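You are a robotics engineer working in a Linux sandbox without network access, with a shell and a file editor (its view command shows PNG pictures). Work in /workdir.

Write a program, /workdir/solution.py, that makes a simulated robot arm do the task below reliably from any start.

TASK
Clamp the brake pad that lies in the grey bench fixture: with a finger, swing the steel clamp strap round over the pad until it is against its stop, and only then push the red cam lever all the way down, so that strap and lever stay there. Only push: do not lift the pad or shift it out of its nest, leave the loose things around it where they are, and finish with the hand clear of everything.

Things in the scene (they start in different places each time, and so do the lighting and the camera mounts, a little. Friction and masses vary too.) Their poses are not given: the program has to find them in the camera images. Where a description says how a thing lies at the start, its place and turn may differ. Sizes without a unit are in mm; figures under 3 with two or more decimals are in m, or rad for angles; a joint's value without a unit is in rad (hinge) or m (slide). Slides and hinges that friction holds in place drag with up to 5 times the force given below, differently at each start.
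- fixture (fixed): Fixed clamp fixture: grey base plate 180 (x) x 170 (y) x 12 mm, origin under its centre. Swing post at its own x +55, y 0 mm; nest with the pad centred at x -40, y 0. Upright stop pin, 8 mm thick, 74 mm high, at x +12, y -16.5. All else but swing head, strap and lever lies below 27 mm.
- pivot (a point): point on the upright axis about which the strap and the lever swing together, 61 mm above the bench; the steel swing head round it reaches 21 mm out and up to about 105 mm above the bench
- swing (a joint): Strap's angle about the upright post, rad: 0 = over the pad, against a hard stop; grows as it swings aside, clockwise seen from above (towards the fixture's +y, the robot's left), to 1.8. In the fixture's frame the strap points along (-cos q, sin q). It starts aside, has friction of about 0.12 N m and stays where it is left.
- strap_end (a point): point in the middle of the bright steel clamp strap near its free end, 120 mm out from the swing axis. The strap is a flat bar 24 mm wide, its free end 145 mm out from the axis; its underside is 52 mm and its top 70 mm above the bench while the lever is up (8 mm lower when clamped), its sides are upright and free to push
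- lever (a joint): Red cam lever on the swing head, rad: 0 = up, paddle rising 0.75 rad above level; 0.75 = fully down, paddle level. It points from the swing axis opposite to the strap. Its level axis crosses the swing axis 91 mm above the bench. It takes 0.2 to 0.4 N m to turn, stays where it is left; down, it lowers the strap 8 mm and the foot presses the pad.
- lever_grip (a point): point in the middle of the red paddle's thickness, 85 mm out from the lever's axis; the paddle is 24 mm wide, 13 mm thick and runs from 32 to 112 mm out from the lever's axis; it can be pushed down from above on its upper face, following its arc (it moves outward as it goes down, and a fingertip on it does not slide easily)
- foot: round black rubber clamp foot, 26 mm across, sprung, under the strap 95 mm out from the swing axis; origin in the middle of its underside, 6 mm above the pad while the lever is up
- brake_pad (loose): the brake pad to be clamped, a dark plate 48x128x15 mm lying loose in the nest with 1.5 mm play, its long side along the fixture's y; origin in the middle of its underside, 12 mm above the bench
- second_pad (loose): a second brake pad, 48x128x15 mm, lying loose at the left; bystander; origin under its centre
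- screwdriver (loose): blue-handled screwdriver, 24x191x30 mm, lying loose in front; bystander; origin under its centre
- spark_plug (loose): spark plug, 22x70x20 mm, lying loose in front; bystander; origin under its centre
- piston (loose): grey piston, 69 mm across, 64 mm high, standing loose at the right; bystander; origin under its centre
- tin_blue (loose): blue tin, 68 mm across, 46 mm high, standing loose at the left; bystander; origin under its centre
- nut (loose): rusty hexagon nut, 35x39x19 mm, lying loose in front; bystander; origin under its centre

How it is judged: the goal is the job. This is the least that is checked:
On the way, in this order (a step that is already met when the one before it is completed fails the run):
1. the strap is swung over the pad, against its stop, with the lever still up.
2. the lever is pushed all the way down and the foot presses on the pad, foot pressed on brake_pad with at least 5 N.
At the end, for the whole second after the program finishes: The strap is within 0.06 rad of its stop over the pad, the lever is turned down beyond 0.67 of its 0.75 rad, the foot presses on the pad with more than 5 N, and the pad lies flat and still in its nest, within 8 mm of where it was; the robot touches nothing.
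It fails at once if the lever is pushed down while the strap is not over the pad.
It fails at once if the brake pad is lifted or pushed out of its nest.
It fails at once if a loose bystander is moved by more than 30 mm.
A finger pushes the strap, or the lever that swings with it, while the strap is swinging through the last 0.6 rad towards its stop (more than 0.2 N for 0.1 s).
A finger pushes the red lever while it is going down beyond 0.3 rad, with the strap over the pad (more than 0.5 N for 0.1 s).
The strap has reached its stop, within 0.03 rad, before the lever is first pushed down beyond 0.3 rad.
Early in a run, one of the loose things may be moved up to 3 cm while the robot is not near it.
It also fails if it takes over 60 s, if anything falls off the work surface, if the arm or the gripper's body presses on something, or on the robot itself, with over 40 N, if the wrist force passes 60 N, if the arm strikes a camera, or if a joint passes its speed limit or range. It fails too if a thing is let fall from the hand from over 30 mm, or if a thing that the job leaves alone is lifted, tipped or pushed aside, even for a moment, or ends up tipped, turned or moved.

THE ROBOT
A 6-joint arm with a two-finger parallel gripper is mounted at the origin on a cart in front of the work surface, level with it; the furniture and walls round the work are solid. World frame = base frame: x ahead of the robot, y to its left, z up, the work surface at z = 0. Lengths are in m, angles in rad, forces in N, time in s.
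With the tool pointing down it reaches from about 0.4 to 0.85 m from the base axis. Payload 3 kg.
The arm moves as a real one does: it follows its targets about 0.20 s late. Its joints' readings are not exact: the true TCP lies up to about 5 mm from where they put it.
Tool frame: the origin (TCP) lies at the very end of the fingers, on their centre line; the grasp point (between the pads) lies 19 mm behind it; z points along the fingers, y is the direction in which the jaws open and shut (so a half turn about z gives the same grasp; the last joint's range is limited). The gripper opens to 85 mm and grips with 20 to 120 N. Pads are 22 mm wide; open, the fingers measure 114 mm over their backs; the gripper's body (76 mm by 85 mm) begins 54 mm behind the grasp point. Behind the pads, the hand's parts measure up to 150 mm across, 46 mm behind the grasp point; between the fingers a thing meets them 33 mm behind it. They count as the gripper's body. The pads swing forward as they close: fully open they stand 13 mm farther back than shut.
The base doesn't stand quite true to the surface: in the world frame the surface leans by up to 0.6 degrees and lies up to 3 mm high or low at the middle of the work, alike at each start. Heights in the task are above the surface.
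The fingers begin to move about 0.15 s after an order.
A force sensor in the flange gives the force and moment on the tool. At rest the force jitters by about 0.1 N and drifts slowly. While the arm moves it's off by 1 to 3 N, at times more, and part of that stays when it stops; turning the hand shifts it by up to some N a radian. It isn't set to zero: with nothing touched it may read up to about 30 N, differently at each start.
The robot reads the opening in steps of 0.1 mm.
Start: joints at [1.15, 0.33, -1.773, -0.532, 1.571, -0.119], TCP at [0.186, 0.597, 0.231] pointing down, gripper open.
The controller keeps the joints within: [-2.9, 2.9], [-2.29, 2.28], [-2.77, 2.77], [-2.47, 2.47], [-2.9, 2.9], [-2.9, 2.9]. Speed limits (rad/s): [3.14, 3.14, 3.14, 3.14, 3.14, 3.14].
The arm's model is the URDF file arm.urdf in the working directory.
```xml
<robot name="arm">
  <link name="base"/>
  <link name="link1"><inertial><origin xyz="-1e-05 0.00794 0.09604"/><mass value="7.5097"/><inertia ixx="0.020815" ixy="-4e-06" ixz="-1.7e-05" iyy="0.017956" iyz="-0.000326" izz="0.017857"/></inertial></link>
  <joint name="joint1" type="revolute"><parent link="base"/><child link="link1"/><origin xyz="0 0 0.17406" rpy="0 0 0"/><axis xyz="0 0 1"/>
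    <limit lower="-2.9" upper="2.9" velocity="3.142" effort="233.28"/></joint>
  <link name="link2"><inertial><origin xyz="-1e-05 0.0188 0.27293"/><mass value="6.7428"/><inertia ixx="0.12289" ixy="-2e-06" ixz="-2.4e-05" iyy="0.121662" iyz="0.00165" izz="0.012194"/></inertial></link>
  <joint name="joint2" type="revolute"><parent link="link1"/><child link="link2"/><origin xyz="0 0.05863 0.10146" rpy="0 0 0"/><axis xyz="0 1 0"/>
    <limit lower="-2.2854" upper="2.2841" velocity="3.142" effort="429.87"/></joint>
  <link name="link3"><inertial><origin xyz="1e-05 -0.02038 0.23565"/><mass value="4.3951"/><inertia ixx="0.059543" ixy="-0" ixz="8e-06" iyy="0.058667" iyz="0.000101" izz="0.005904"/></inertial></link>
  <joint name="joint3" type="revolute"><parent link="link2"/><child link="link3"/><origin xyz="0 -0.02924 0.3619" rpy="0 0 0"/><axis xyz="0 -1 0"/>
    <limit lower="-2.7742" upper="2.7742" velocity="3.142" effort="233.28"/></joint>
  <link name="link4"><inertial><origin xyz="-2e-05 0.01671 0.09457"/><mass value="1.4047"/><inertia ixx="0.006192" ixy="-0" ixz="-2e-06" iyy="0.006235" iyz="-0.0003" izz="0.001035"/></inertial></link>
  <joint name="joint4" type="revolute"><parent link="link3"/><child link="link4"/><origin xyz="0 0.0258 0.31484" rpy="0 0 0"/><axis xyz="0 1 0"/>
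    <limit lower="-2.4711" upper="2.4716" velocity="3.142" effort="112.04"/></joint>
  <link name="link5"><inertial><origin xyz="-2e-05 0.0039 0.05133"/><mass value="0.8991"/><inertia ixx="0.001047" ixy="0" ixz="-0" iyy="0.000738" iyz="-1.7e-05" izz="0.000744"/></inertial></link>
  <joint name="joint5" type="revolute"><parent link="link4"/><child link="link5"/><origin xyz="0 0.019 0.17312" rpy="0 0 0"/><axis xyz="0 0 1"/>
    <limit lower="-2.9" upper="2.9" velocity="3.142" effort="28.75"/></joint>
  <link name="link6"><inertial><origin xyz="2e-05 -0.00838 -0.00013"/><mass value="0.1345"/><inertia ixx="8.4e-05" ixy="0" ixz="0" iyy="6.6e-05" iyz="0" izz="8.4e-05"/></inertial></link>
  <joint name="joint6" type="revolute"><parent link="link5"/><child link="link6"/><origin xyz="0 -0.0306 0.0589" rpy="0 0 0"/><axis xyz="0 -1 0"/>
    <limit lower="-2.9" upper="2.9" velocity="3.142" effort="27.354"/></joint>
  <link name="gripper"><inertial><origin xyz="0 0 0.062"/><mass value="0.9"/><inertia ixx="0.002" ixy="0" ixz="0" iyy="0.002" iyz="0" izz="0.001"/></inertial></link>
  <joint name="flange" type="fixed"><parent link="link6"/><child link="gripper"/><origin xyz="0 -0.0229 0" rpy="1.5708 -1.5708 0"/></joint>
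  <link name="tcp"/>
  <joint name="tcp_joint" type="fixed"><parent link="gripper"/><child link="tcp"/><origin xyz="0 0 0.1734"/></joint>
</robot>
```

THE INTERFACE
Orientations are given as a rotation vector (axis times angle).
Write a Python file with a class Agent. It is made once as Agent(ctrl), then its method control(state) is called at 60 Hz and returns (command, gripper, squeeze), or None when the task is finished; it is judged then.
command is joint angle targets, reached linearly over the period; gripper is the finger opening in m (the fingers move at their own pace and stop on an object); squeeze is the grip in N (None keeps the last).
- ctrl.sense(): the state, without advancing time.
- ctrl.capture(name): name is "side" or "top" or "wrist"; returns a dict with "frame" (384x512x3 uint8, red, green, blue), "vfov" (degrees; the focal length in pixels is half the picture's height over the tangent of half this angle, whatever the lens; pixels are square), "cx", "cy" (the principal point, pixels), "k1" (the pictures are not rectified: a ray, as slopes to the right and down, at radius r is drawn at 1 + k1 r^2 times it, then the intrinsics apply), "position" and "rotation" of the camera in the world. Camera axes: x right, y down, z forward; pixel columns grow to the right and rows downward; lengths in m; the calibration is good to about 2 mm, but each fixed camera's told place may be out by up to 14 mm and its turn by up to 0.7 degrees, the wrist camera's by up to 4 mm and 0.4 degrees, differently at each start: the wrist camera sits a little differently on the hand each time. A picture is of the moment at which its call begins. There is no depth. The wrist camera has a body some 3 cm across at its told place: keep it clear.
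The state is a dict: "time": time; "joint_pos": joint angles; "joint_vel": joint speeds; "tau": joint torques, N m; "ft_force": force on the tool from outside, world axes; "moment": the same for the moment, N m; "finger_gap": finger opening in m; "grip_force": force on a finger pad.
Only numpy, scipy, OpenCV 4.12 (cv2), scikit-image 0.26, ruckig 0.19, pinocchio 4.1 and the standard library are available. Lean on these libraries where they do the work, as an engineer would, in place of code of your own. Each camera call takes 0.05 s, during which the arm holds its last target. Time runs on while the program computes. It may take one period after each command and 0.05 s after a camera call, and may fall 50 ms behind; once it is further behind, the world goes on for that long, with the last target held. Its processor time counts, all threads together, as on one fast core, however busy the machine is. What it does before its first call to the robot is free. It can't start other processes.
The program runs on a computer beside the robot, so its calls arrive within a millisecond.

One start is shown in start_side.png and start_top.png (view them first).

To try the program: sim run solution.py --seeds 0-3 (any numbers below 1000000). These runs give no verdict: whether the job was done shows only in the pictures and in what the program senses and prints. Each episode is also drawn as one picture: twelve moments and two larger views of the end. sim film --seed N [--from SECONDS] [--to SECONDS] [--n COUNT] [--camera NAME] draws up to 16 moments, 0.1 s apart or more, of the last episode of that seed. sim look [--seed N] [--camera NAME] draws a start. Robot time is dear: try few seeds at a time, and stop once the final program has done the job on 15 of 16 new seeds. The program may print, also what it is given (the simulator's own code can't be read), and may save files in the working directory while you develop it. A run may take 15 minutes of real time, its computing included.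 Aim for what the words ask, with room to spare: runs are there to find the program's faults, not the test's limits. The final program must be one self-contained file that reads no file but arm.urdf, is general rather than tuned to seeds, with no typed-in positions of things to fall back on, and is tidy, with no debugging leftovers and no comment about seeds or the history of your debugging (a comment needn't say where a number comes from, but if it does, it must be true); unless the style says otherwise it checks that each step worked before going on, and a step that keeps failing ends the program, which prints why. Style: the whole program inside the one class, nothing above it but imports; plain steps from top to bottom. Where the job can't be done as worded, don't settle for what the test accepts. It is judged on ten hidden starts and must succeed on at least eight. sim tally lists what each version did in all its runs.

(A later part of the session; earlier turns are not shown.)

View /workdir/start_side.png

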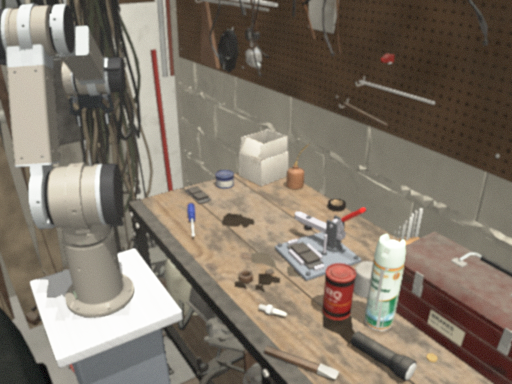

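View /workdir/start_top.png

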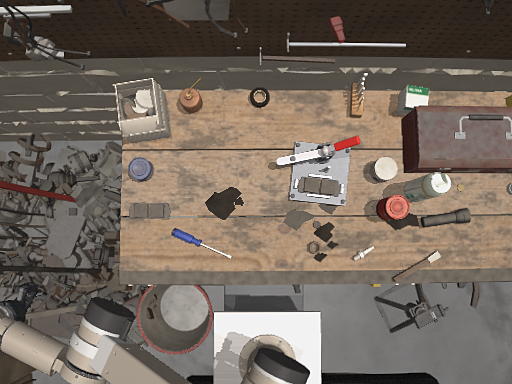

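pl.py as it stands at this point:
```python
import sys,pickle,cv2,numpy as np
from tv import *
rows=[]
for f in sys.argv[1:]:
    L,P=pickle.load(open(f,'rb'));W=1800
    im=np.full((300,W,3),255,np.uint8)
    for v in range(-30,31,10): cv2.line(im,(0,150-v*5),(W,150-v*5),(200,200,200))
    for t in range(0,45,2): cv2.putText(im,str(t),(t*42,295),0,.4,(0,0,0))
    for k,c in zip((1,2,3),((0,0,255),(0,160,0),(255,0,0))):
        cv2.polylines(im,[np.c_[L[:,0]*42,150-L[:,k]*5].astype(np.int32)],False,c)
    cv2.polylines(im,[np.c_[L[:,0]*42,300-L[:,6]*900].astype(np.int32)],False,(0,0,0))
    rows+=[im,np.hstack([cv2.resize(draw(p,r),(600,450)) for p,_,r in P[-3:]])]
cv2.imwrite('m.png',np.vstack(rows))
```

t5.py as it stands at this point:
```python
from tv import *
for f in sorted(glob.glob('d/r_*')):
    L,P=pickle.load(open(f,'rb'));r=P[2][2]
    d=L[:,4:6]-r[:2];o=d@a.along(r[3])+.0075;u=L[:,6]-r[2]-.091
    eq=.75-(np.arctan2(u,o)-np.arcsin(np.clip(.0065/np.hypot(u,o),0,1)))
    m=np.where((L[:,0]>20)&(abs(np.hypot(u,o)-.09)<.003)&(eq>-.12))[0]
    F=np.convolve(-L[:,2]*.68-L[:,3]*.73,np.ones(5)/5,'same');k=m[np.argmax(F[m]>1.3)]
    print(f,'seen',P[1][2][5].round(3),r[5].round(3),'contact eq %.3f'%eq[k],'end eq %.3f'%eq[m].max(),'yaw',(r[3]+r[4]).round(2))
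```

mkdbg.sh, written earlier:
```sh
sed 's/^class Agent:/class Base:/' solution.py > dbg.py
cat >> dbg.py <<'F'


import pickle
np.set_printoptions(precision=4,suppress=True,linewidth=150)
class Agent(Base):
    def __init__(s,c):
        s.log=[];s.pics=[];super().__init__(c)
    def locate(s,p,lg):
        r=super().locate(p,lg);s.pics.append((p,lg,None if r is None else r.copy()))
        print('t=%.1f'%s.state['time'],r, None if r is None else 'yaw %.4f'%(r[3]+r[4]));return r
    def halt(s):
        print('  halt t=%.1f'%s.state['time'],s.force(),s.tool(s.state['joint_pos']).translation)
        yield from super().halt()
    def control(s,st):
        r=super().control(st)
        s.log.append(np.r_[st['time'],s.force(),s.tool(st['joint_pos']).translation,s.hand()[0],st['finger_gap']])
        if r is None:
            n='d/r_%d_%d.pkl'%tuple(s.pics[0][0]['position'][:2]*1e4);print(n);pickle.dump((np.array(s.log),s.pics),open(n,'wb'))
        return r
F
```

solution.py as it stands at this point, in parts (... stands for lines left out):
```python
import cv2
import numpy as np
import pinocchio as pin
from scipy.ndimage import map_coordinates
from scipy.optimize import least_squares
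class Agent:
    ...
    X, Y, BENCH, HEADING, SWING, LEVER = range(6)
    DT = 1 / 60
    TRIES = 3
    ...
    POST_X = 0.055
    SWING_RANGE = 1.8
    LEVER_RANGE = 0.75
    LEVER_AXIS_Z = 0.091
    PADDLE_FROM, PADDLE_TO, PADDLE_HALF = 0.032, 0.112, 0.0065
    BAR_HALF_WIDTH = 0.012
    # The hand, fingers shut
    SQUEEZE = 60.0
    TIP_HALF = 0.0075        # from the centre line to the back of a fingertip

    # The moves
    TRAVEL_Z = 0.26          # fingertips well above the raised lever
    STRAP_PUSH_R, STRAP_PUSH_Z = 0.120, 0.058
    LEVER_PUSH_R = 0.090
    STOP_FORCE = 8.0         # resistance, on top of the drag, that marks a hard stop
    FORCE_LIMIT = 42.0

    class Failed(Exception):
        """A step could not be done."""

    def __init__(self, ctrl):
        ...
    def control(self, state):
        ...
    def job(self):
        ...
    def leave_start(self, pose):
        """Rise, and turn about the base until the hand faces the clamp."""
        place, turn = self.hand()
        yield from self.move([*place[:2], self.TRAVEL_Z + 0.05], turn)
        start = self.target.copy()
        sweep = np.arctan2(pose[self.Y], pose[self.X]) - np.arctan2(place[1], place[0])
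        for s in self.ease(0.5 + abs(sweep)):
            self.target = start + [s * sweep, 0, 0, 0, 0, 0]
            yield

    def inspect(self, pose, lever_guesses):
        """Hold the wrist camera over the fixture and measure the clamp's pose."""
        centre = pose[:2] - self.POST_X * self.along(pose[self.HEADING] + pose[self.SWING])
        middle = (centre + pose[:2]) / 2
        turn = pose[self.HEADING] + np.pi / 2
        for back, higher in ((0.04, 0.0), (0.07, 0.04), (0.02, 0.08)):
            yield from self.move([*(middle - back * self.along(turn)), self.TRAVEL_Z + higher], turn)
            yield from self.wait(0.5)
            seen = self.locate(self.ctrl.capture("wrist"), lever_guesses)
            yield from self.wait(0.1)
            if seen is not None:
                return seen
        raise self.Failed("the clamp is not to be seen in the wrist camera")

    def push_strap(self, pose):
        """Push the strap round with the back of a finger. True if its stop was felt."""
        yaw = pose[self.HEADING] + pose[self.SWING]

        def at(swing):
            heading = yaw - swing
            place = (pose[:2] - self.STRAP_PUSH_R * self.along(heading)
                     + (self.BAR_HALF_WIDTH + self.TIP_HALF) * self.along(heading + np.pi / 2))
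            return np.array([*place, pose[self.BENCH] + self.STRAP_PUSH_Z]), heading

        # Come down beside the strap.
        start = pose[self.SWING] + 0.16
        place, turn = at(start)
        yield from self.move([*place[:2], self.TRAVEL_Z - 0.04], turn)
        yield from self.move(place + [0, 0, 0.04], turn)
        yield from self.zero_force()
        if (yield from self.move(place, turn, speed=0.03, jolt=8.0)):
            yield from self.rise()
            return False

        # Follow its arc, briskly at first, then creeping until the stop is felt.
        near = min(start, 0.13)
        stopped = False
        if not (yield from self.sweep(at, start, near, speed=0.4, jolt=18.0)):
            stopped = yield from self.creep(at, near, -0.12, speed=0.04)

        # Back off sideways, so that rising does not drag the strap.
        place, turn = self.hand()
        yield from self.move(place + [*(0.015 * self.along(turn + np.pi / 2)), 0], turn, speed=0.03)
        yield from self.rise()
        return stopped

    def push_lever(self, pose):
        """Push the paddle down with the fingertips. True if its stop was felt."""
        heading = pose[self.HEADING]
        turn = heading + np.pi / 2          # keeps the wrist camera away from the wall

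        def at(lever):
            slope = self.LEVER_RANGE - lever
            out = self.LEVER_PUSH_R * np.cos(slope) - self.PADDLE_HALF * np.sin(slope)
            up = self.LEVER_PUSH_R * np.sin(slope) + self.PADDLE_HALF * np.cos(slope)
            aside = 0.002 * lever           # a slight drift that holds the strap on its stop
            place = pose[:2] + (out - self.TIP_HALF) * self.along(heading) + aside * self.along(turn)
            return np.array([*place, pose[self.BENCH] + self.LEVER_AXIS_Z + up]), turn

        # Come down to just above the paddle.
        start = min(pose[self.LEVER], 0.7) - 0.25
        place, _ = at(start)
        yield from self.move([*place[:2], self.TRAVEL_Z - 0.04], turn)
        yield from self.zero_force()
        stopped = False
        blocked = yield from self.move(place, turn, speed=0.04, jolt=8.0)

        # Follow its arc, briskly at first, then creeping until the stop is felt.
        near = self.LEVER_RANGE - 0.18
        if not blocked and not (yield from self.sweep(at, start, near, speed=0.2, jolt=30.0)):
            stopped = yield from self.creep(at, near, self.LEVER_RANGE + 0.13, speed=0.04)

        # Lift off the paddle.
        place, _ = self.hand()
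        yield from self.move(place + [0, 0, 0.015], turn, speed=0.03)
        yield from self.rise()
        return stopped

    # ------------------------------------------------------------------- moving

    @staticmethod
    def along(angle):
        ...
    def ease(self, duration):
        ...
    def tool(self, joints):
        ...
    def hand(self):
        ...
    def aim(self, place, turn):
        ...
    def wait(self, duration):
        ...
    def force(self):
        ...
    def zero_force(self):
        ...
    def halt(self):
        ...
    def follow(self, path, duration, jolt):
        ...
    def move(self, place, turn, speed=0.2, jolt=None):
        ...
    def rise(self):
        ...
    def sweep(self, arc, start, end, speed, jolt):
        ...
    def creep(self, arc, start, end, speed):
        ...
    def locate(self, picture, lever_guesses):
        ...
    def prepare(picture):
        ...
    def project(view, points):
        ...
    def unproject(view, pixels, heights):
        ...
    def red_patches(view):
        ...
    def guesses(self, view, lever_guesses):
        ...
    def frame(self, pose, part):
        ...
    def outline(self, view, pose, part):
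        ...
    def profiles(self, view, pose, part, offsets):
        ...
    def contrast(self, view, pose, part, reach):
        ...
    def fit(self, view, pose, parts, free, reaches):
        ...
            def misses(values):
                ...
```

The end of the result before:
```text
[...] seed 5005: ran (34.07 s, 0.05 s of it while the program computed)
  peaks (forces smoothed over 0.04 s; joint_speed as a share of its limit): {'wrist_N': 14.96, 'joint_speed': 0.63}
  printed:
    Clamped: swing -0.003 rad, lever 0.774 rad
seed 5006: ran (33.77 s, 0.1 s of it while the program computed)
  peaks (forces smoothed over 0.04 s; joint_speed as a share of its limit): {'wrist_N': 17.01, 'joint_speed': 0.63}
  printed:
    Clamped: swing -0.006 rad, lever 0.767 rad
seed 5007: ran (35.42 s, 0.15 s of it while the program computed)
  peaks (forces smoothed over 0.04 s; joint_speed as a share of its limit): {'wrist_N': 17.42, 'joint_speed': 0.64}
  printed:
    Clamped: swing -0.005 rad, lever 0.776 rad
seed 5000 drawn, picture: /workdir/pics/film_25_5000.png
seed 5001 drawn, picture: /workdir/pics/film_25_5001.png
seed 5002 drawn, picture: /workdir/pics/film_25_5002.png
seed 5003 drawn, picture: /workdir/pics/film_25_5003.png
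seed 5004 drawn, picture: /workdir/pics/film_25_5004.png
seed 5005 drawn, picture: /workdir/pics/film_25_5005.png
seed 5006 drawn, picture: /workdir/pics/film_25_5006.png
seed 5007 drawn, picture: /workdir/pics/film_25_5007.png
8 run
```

```bash
cd /workdir; sh mkdbg.sh; sim run dbg.py --seeds 5002 | tee o.txt; f=$(grep -o 'd/r_.*pkl' o.txt); python pl.py $f; python t5.py; python -c "
import pickle,numpy as np
np.set_printoptions(precision=4,suppress=True,linewidth=150)
L=pickle.load(open('$f','rb'))[0];n=np.linalg.norm(L[:,1:4],axis=1)*(L[:,6]<.2)*(L[:,0]>8);k=n.argmax();print(L[k-70:k+50:4])"
```

View /workdir/m.png

```text
seed 5002: ran (31.97 s, 0.05 s of it while the program computed)
  peaks (forces smoothed over 0.04 s; joint_speed as a share of its limit): {'wrist_N': 37.06, 'joint_speed': 0.59}
  printed:
    t=0.0 [ 0.7022  0.0378  0.0073 -1.378   1.1078  0.0181] yaw -0.2702
    t=3.6 [ 0.6922  0.0247 -0.0006 -1.3596  1.0938 -0.0088] yaw -0.2658
      halt t=13.2 [ 1.1144 17.3809 -5.8651] [0.5855 0.0833 0.0575]
    t=17.4 [ 0.6943  0.0278 -0.0006 -0.2564 -0.0043  0.0272] yaw -0.2607
      halt t=27.5 [-9.1717  1.3794 11.4939] [0.774  0.0084 0.1035]
    t=30.5 [ 0.6944  0.0276  0.0004 -0.2574 -0.0045  0.7633] yaw -0.2619
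    Clamped: swing -0.005 rad, lever 0.763 rad
    d/r_3678_216.pkl
seed 5002 drawn, picture: /workdir/pics/film_26_5002.png
1 run
d/r_3432_379.pkl seen 0.045 0.075 contact eq -0.118 end eq 0.701 yaw -0.36
d/r_3434_221.pkl seen 0.069 0.131 contact eq -0.120 end eq 0.746 yaw -0.02
d/r_3476_349.pkl seen 0.056 0.086 contact eq 0.072 end eq 0.734 yaw -0.56
d/r_3532_424.pkl seen -0.02 0.046 contact eq -0.052 end eq 0.678 yaw -0.08
d/r_3600_56.pkl seen 0.064 0.126 contact eq 0.712 end eq 0.725 yaw -0.36
d/r_3617_53.pkl seen 0.011 0.095 contact eq 0.020 end eq 0.711 yaw 0.55
d/r_3618_326.pkl seen 0.079 0.136 contact eq 0.085 end eq 0.726 yaw 0.15
d/r_3625_230.pkl seen 0.068 0.119 contact eq -0.120 end eq 0.750 yaw 0.86
d/r_3678_216.pkl seen -0.009 0.027 contact eq -0.118 end eq 0.678 yaw -0.26
d/r_3719_404.pkl seen 0.054 0.118 contact eq 0.063 end eq 0.735 yaw -0.46
d/r_3750_232.pkl seen 0.008 0.011 contact eq -0.028 end eq 0.671 yaw -0.63
[[12.1667 -6.1169 11.0017 -1.2582  0.5879  0.0873  0.0573  0.5874  0.0864  0.0574 -0.    ]
 [12.2333 -5.0321 10.3074 -0.8786  0.5878  0.087   0.0574  0.5873  0.0861  0.0574 -0.    ]
 [12.3    -5.557  10.4191 -1.7022  0.5876  0.0867  0.0574  0.5871  0.0859  0.0574 -0.    ]
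 [12.3667 -5.0378 10.7583 -1.8473  0.5874  0.0865  0.0574  0.5869  0.0856  0.0574 -0.    ]
 [12.4333 -5.232  10.9563 -1.6968  0.5873  0.0862  0.0574  0.5868  0.0853  0.0574 -0.    ]
 [12.5    -4.7964 10.5396 -1.5223  0.5871  0.0859  0.0574  0.5866  0.085   0.0574 -0.    ]
 [12.5667 -5.0195 10.7088 -2.0323  0.587   0.0856  0.0574  0.5865  0.0847  0.0574 -0.    ]
 [12.6333 -4.9564 11.0453 -1.5044  0.5868  0.0853  0.0574  0.5863  0.0845  0.0574 -0.    ]
 [12.7    -4.8498 10.9172 -1.2315  0.5866  0.085   0.0574  0.5861  0.0842  0.0574 -0.    ]
 [12.7667 -4.5482 11.0701 -1.1292  0.5865  0.0848  0.0574  0.586   0.0839  0.0574 -0.    ]
 [12.8333 -4.5402 11.0733 -1.3342  0.5863  0.0845  0.0574  0.5858  0.0836  0.0574 -0.    ]
 [12.9    -4.3512 10.9851 -1.7949  0.5862  0.0842  0.0574  0.5857  0.0833  0.0574 -0.    ]
 [12.9667 -4.6728 10.2523 -2.2951  0.586   0.0839  0.0574  0.5855  0.083   0.0574 -0.    ]
 [13.0333 -4.202  11.4577 -2.2635  0.5859  0.0836  0.0574  0.5854  0.0828  0.0574 -0.    ]
 [13.1    -3.2144 13.1214 -3.6285  0.5857  0.0835  0.0574  0.5852  0.0825  0.0574 -0.    ]
 [13.1667 -1.3889 15.38   -4.7858  0.5856  0.0834  0.0575  0.585   0.0822  0.0574 -0.    ]
 [13.2333  0.3684 16.9429 -5.4883  0.5855  0.0833  0.0575  0.5849  0.0819  0.0574 -0.    ]
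 [13.3     2.3229 18.5162 -6.3953  0.5854  0.0832  0.0575  0.5855  0.0833  0.0575 -0.    ]
 [13.3667  2.1048 18.1346 -6.9797  0.5854  0.0832  0.0576  0.5855  0.0833  0.0575 -0.    ]
 [13.4333  2.2365 18.2826 -7.0361  0.5854  0.0832  0.0576  0.5857  0.0838  0.0575 -0.    ]
 [13.5     2.3063 18.553  -7.0366  0.5854  0.0832  0.0576  0.586   0.0849  0.0575 -0.    ]
 [13.5667  2.0278 18.6532 -6.9259  0.5854  0.0832  0.0576  0.5866  0.0865  0.0575 -0.    ]
 [13.6333  2.3196 18.4243 -6.9664  0.5854  0.0832  0.0576  0.5873  0.0886  0.0575 -0.    ]
 [13.7     2.2418 18.7049 -6.7556  0.5854  0.0832  0.0576  0.5881  0.0909  0.0575 -0.    ]
 [13.7667  3.0096 17.2118 -6.6982  0.5854  0.0832  0.0576  0.5889  0.0931  0.0575 -0.    ]
 [13.8333 -4.8381  7.5259 -0.1361  0.5861  0.084   0.0582  0.5896  0.095   0.0575 -0.    ]
 [13.9    -3.2117  6.422  -0.1615  0.5881  0.0855  0.0598  0.5901  0.0964  0.0575  0.    ]
 [13.9667 -4.721   6.508  -0.3447  0.5894  0.0882  0.0607  0.5903  0.0972  0.0575  0.    ]
 [14.0333 -3.9343  6.6219 -0.0855  0.5902  0.0909  0.0608  0.5904  0.0974  0.0575  0.    ]
 [14.1    -4.2409  7.1525 -0.2678  0.5905  0.0932  0.0601  0.5904  0.0974  0.0576  0.    ]]
```

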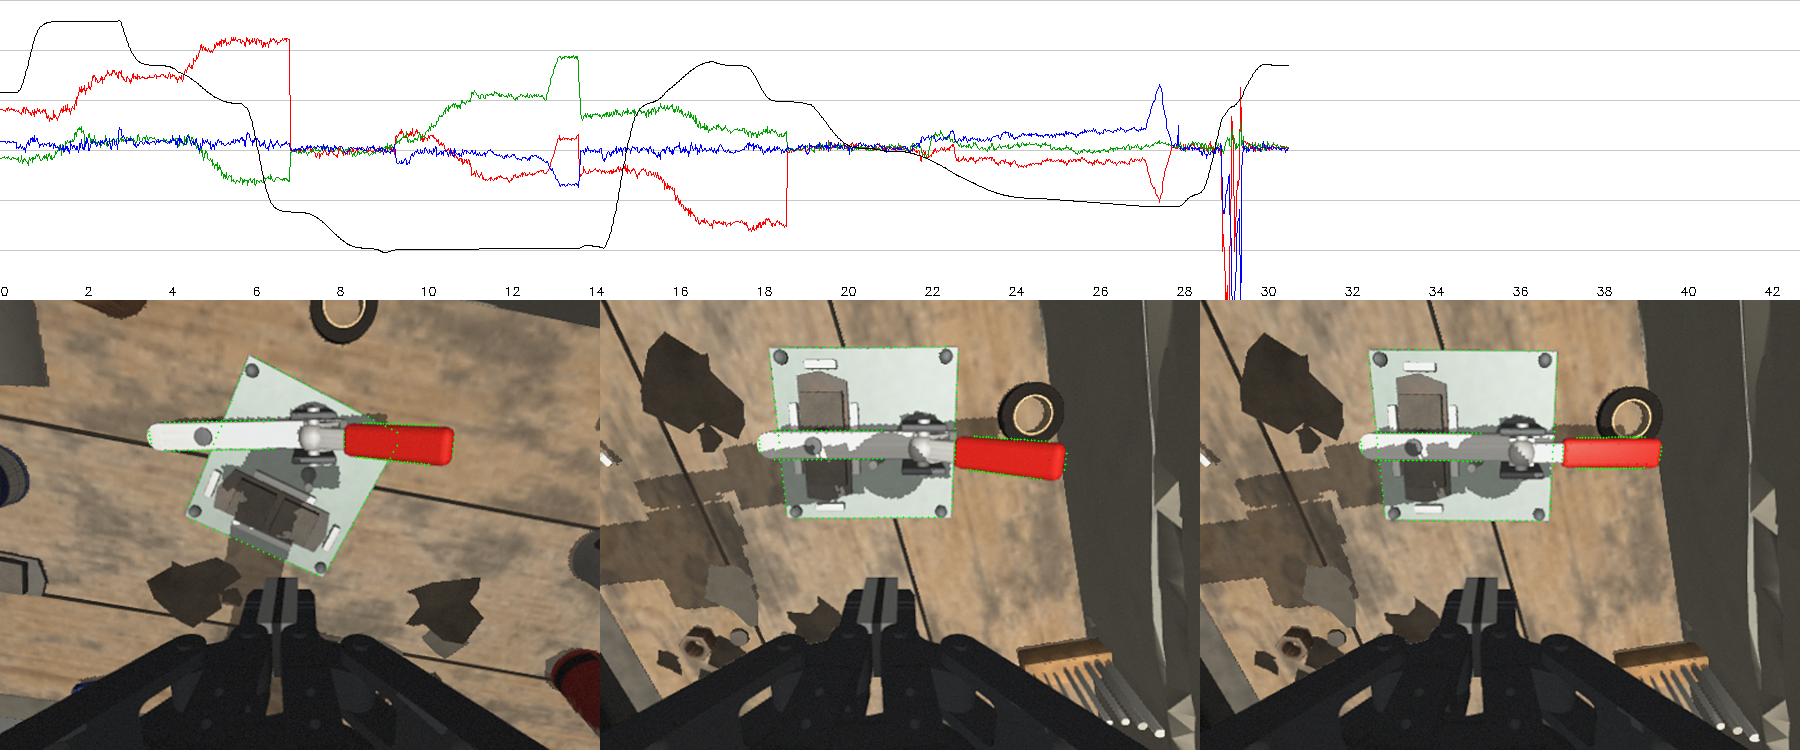

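```bash
cd /workdir; python - <<'E'
s=open('solution.py').read()
def rep(a,b):
    global s
    assert s.count(a)==1,a
    s=s.replace(a,b)
rep("LEVER_PUSH_R = 0.090","LEVER_PUSH_R = 0.080")
rep('''        # Lift off the paddle.
        place, _ = self.hand()
        yield from self.move(place + [0, 0, 0.015], turn, speed=0.03)
        yield from self.rise()
''','''        # Lift off the paddle, then leave over the swing head, away from the wall.
        place, _ = self.hand()
        yield from self.move(place + [0, 0, 0.015], turn, speed=0.03)
        yield from self.move([*pose[:2], self.TRAVEL_Z], turn)
''')
rep('''        yield from self.move([*place[:2], self.TRAVEL_Z - 0.04], turn)
        yield from self.move(place + [0, 0, 0.04], turn)
''','''        yield from self.move(place + [0, 0, 0.05], turn)
''')
rep("# Come down beside the strap.","# Come down beside the strap, on a slant that keeps the hand low near the wall.")
rep('''        yield from self.move([*place[:2], self.TRAVEL_Z - 0.04], turn)
        yield from self.zero_force()
        stopped''','''        yield from self.move(place + [0, 0, 0.03], turn)
        yield from self.zero_force()
        stopped''')
rep("self.TRAVEL_Z - 0.04","self.TRAVEL_Z")
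open('solution.py','w').write(s)
E
sh mkdbg.sh; for s in 5002 102 197; do sim run dbg.py --seeds $s; done | tee o.txt; python pl.py $(grep -o 'd/r_.*pkl' o.txt)
```

View /workdir/m.png

```text
seed 5002: ran (30.88 s, 0.05 s of it while the program computed)
  peaks (forces smoothed over 0.04 s; joint_speed as a share of its limit): {'wrist_N': 15.19, 'joint_speed': 0.59}
  printed:
    t=0.0 [ 0.7022  0.0378  0.0073 -1.378   1.1078  0.0181] yaw -0.2702
    t=3.5 [ 0.6922  0.0247 -0.0006 -1.3595  1.0938 -0.0089] yaw -0.2658
      halt t=12.7 [ 1.5497 17.1226 -4.5928] [0.5855 0.0833 0.0575]
    t=17.0 [ 0.6943  0.0278 -0.0005 -0.2565 -0.004   0.0269] yaw -0.2605
      halt t=26.6 [-9.1609  0.4389 11.1857] [0.7643 0.0109 0.1035]
    t=29.4 [ 0.6944  0.0276  0.0004 -0.2577 -0.0046  0.7614] yaw -0.2623
    Clamped: swing -0.005 rad, lever 0.761 rad
    d/r_3678_216.pkl
seed 5002 drawn, picture: /workdir/pics/film_27_5002.png
1 run
seed 102: ran (33.48 s, 0.12 s of it while the program computed)
  peaks (forces smoothed over 0.04 s; joint_speed as a share of its limit): {'wrist_N': 17.06, 'joint_speed': 0.6}
  printed:
    t=0.0 [ 0.5966 -0.1445  0.0068 -2.1291  1.4972  0.0148] yaw -0.6319
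    t=4.1 [ 0.5838 -0.1532 -0.0007 -2.1179  1.4886  0.007 ] yaw -0.6292
      halt t=15.6 [ 7.848  11.895  -3.6304] [ 0.5004 -0.06    0.057 ]
    t=19.9 [ 0.5848 -0.1516 -0.0007 -0.6219 -0.0054  0.0102] yaw -0.6274
      halt t=29.1 [-8.321   2.0111 10.7984] [ 0.6439 -0.1923  0.104 ]
    t=32.0 [ 0.5848 -0.1519  0.0004 -0.6251 -0.004   0.7748] yaw -0.6291
    Clamped: swing -0.004 rad, lever 0.775 rad
    d/r_3750_232.pkl
seed 102 drawn, picture: /workdir/pics/film_28_102.png
1 run
seed 197: ran (34.0 s, 0.45 s of it while the program computed)
  peaks (forces smoothed over 0.04 s; joint_speed as a share of its limit): {'wrist_N': 17.53, 'joint_speed': 0.61}
  printed:
    t=0.0 [ 0.61    0.0941  0.006  -1.3367  1.3104  0.0054] yaw -0.0262
    t=4.1 [ 0.6278  0.0991 -0.0002 -1.3381  1.3067  0.0179] yaw -0.0315
      halt t=15.9 [-0.2098 13.9315 -1.2722] [0.506  0.1271 0.057 ]
    t=20.1 [ 0.6257  0.099  -0.0005 -0.0271 -0.004   0.0795] yaw -0.0311
      halt t=29.7 [-9.7112  0.6932 11.0541] [0.6978 0.0985 0.1024]
    t=32.5 [ 0.6259  0.099   0.0004 -0.0276 -0.0035  0.7709] yaw -0.0312
    Clamped: swing -0.004 rad, lever 0.771 rad
    d/r_3267_115.pkl
seed 197 drawn, picture: /workdir/pics/film_29_197.png
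1 run
```

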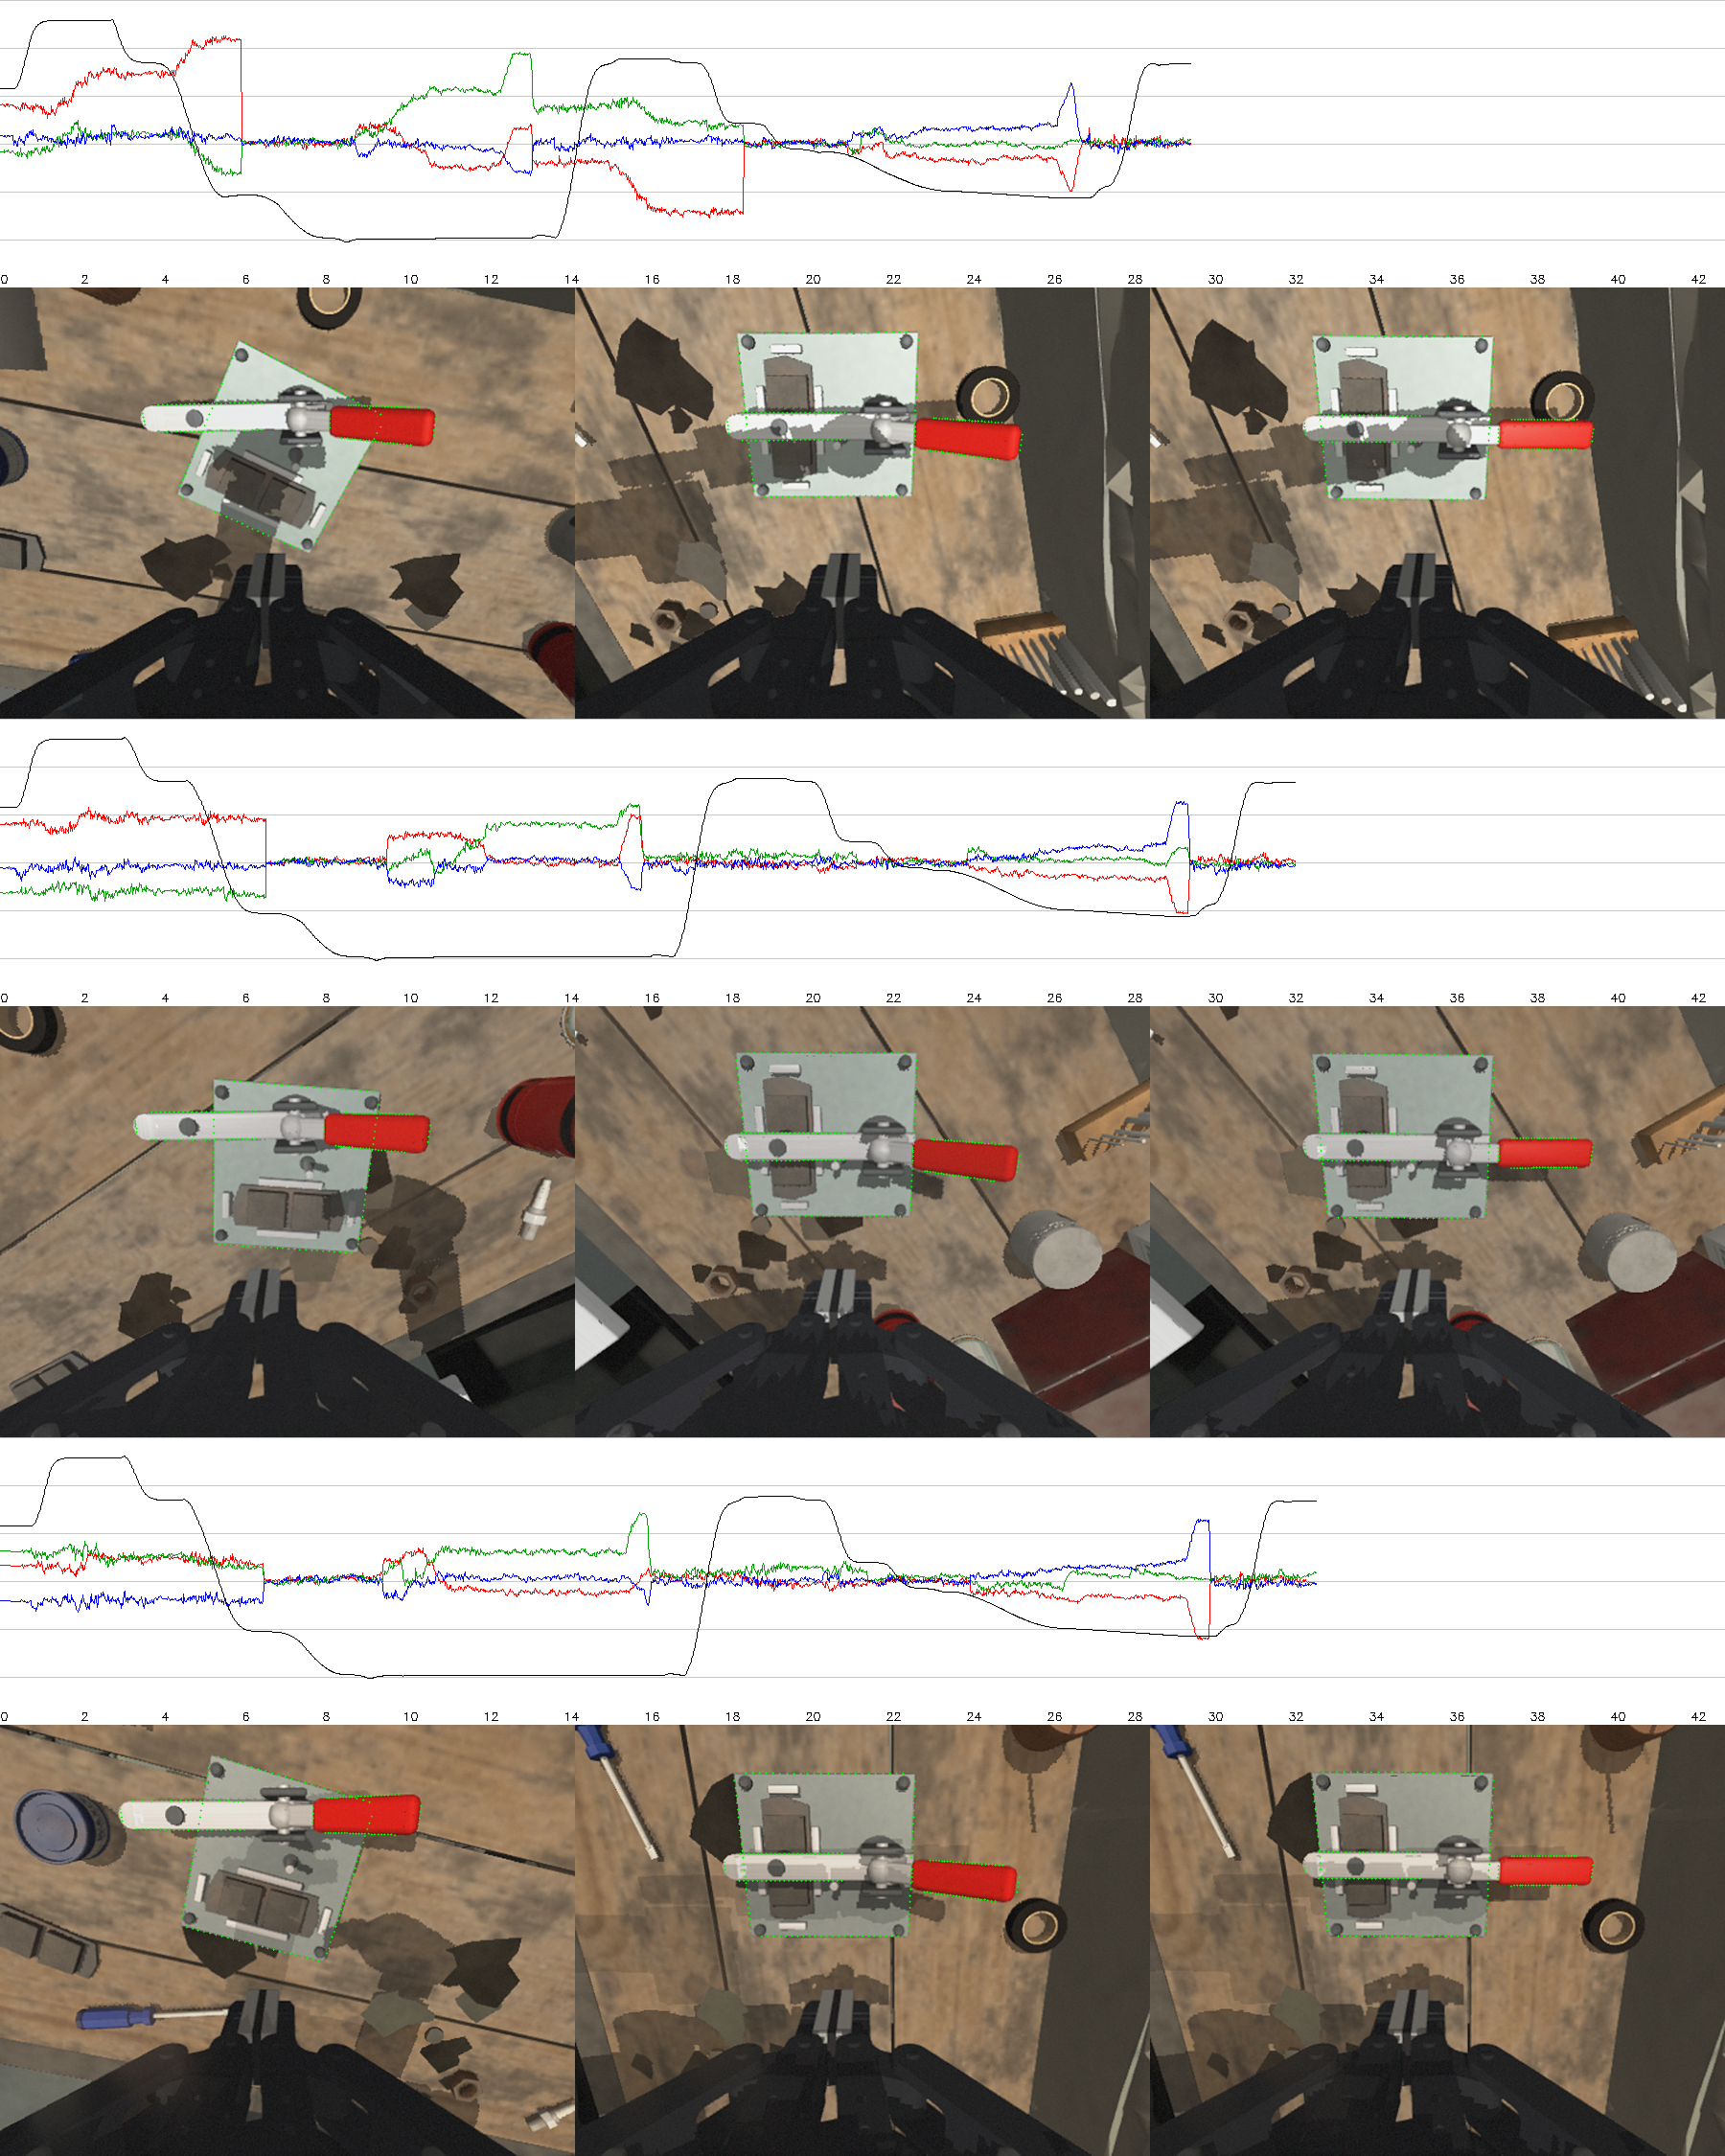

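```bash
cd /workdir; (sim run solution.py --seeds 7000-7007; sim run solution.py --seeds 7008-7015) > fin.txt; grep -v -e drawn -e printed fin.txt | sed 's/(forces.*limit)//'; python -c "
import re,cv2,numpy as np
F=re.findall(r'picture: (\S+)',open('fin.txt').read());I=[cv2.imread(f)[675:] for f in F];print(len(I))
I=[cv2.resize(np.hstack([i[20:300,100:520],i[60:340,700:1150]]),None,fx=.66,fy=.66,interpolation=cv2.INTER_AREA) for i in I]
I+=[I[0]*0]*2
cv2.imwrite('m.png',np.vstack([np.hstack(I[k:k+3]) for k in range(0,18,3)]))"; sim tally solution.py
```

View /workdir/m.png

```text
seed 7000: ran (31.96 s, 0.88 s of it while the program computed)
  peaks : {'wrist_N': 17.23, 'joint_speed': 0.61}
    Clamped: swing -0.002 rad, lever 0.783 rad
seed 7001: ran (32.28 s, 0.1 s of it while the program computed)
  peaks : {'wrist_N': 17.28, 'joint_speed': 0.62}
    Clamped: swing -0.004 rad, lever 0.769 rad
seed 7002: ran (31.86 s, 0.16 s of it while the program computed)
  peaks : {'wrist_N': 17.46, 'joint_speed': 0.63}
    Clamped: swing -0.006 rad, lever 0.769 rad
seed 7003: ran (33.8 s)
  peaks : {'wrist_N': 16.02, 'joint_speed': 0.62}
    Clamped: swing -0.005 rad, lever 0.768 rad
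seed 7004: ran (33.65 s, 0.1 s of it while the program computed)
  peaks : {'wrist_N': 17.26, 'joint_speed': 0.62}
    Clamped: swing -0.003 rad, lever 0.767 rad
seed 7005: ran (33.75 s, 0.62 s of it while the program computed)
  peaks : {'wrist_N': 18.26, 'joint_speed': 0.63}
    Clamped: swing -0.004 rad, lever 0.771 rad
seed 7006: ran (33.44 s, 0.16 s of it while the program computed)
  peaks : {'wrist_N': 19.31, 'joint_speed': 0.62}
    Clamped: swing -0.001 rad, lever 0.784 rad
seed 7007: ran (31.78 s)
  peaks : {'wrist_N': 15.24, 'joint_speed': 0.6}
    Clamped: swing -0.004 rad, lever 0.766 rad
8 run
seed 7008: ran (33.43 s, 0.1 s of it while the program computed)
  peaks : {'wrist_N': 17.36, 'joint_speed': 0.62}
    Clamped: swing -0.002 rad, lever 0.787 rad
seed 7009: ran (34.68 s, 0.17 s of it while the program computed)
  peaks : {'wrist_N': 17.39, 'joint_speed': 0.62}
    Clamped: swing 0.002 rad, lever 0.783 rad
seed 7010: ran (33.2 s, 0.1 s of it while the program computed)
  peaks : {'wrist_N': 17.8, 'joint_speed': 0.63}
    Clamped: swing -0.006 rad, lever 0.770 rad
seed 7011: ran (32.77 s, 0.12 s of it while the program computed)
  peaks : {'wrist_N': 16.75, 'joint_speed': 0.62}
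    Clamped: swing -0.006 rad, lever 0.774 rad
seed 7012: ran (35.18 s, 0.05 s of it while the program computed)
  peaks : {'wrist_N': 16.07, 'joint_speed': 0.62}
    Clamped: swing -0.004 rad, lever 0.771 rad
seed 7013: ran (32.03 s)
  peaks : {'wrist_N': 16.42, 'joint_speed': 0.63}
    Clamped: swing -0.003 rad, lever 0.784 rad
seed 7014: ran (33.24 s, 0.11 s of it while the program computed)
  peaks : {'wrist_N': 16.86, 'joint_speed': 0.61}
    Clamped: swing -0.006 rad, lever 0.777 rad
seed 7015: ran (35.79 s, 0.06 s of it while the program computed)
  peaks : {'wrist_N': 18.41, 'joint_speed': 0.63}
    Clamped: swing -0.002 rad, lever 0.779 rad
8 run
16
version 1, probe.py: 1 runs, on seeds 0; peak wrist force 0 N, highest fall 0 mm, largest shift of a thing to be left alone 0 mm
version 2, probe.py: 4 runs, on seeds 0-2,11; peak wrist force 1 N, highest fall 0 mm, largest shift of a thing to be left alone 0 mm
version 3, dbg.py: 2 runs, on seeds 0-1; peak wrist force 17 N, highest fall 0 mm, largest shift of a thing to be left alone 0 mm
version 4, probe.py: 1 runs, on seeds 0; peak wrist force 2 N, highest fall 0 mm, largest shift of a thing to be left alone 0 mm
version 5, probe.py: 4 runs, on seeds 102,123-124,147; peak wrist force 17 N, highest fall 0 mm, largest shift of a thing to be left alone 0 mm
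version 6, dbg.py: 4 runs, on seeds 151,230,260,296; peak wrist force 19 N, highest fall 0 mm, largest shift of a thing to be left alone 0 mm
version 7, probe.py: 1 runs, on seeds 0; peak wrist force 14 N, highest fall 0 mm, largest shift of a thing to be left alone 0 mm
version 8, solution.py: 8 runs, on seeds 5000-5007; peak wrist force 37 N, highest fall 0 mm, largest shift of a thing to be left alone 0 mm
version 9, dbg.py: 1 runs, on seeds 5002; peak wrist force 37 N, highest fall 0 mm, largest shift of a thing to be left alone 0 mm
version 10, dbg.py: 3 runs, on seeds 102,197,5002; peak wrist force 18 N, highest fall 0 mm, largest shift of a thing to be left alone 0 mm
version 11, solution.py as it stands: 16 runs, on seeds 7000-7015; peak wrist force 19 N, highest fall 0 mm, largest shift of a thing to be left alone 0 mm
```

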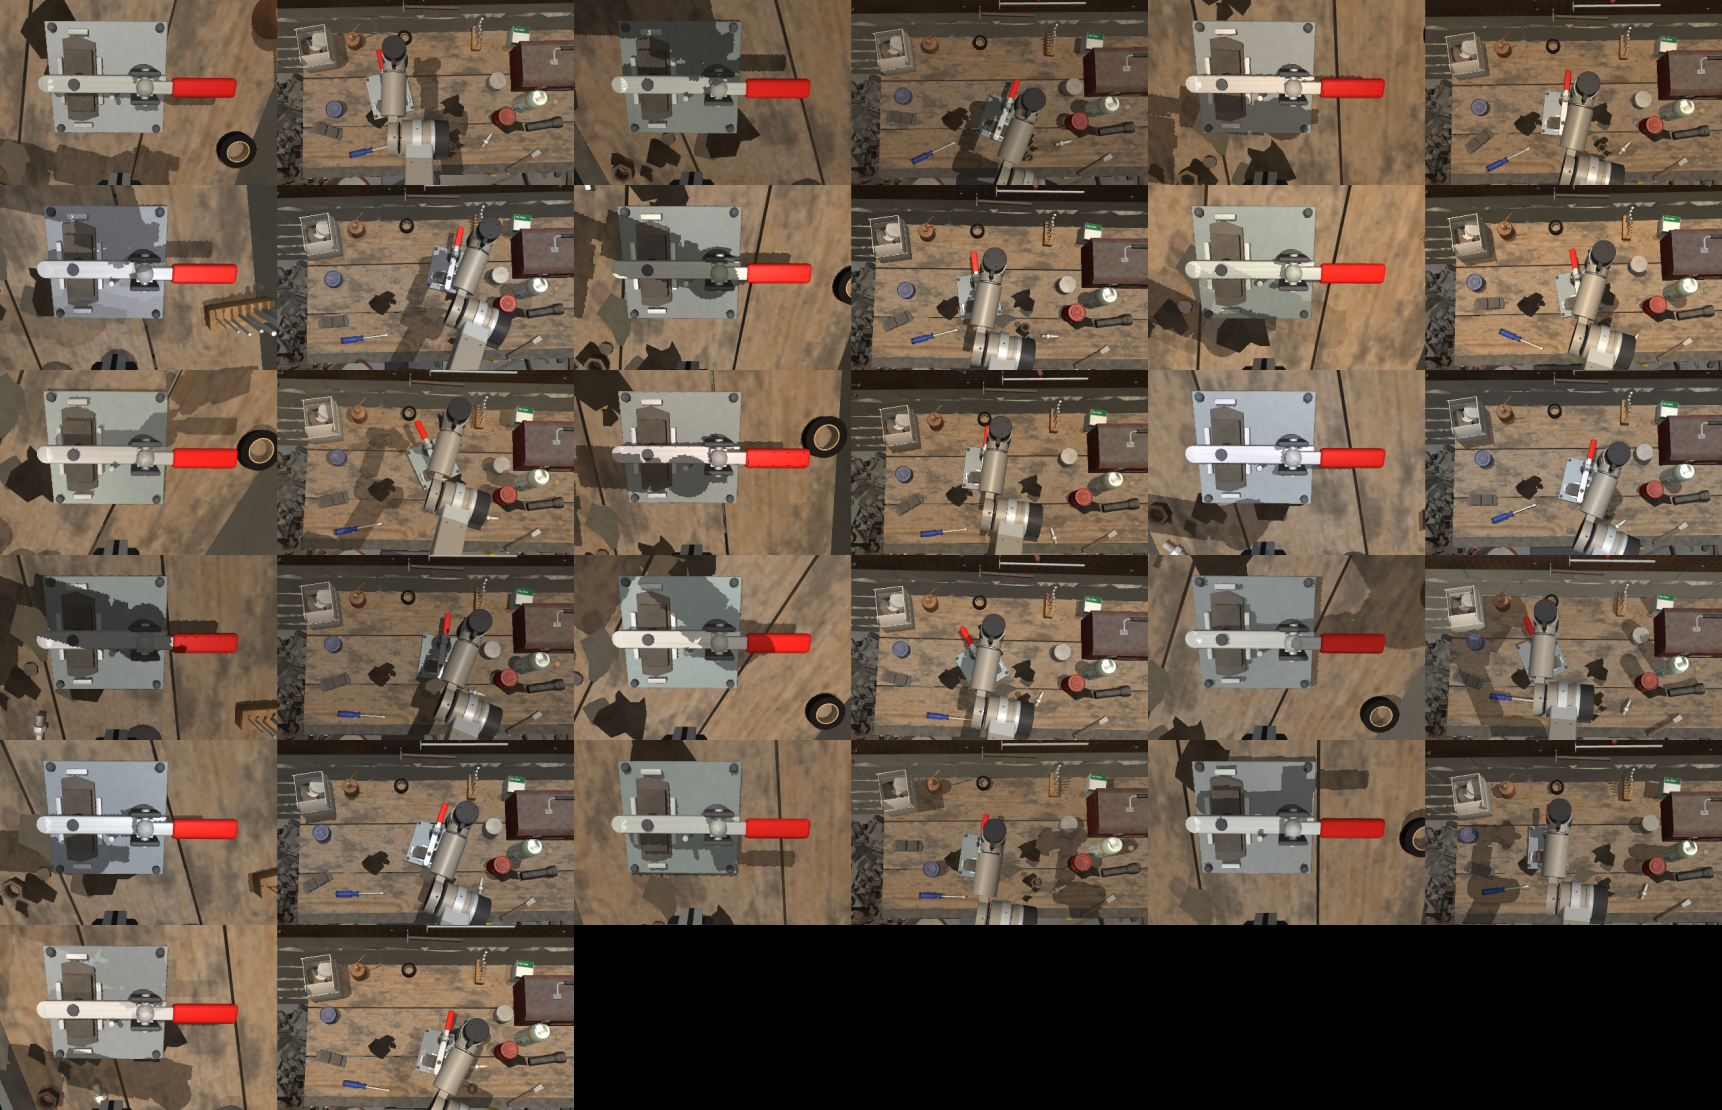

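```bash
cd /workdir; rm -rf L d __pycache__ t?.py tv*.py t3*.txt o.txt fin.txt pl.py probe.py dbg.py mkdbg.sh m.png; ls
```

```text
arm.urdf
pics
solution.py
start_side.png
start_top.png
```

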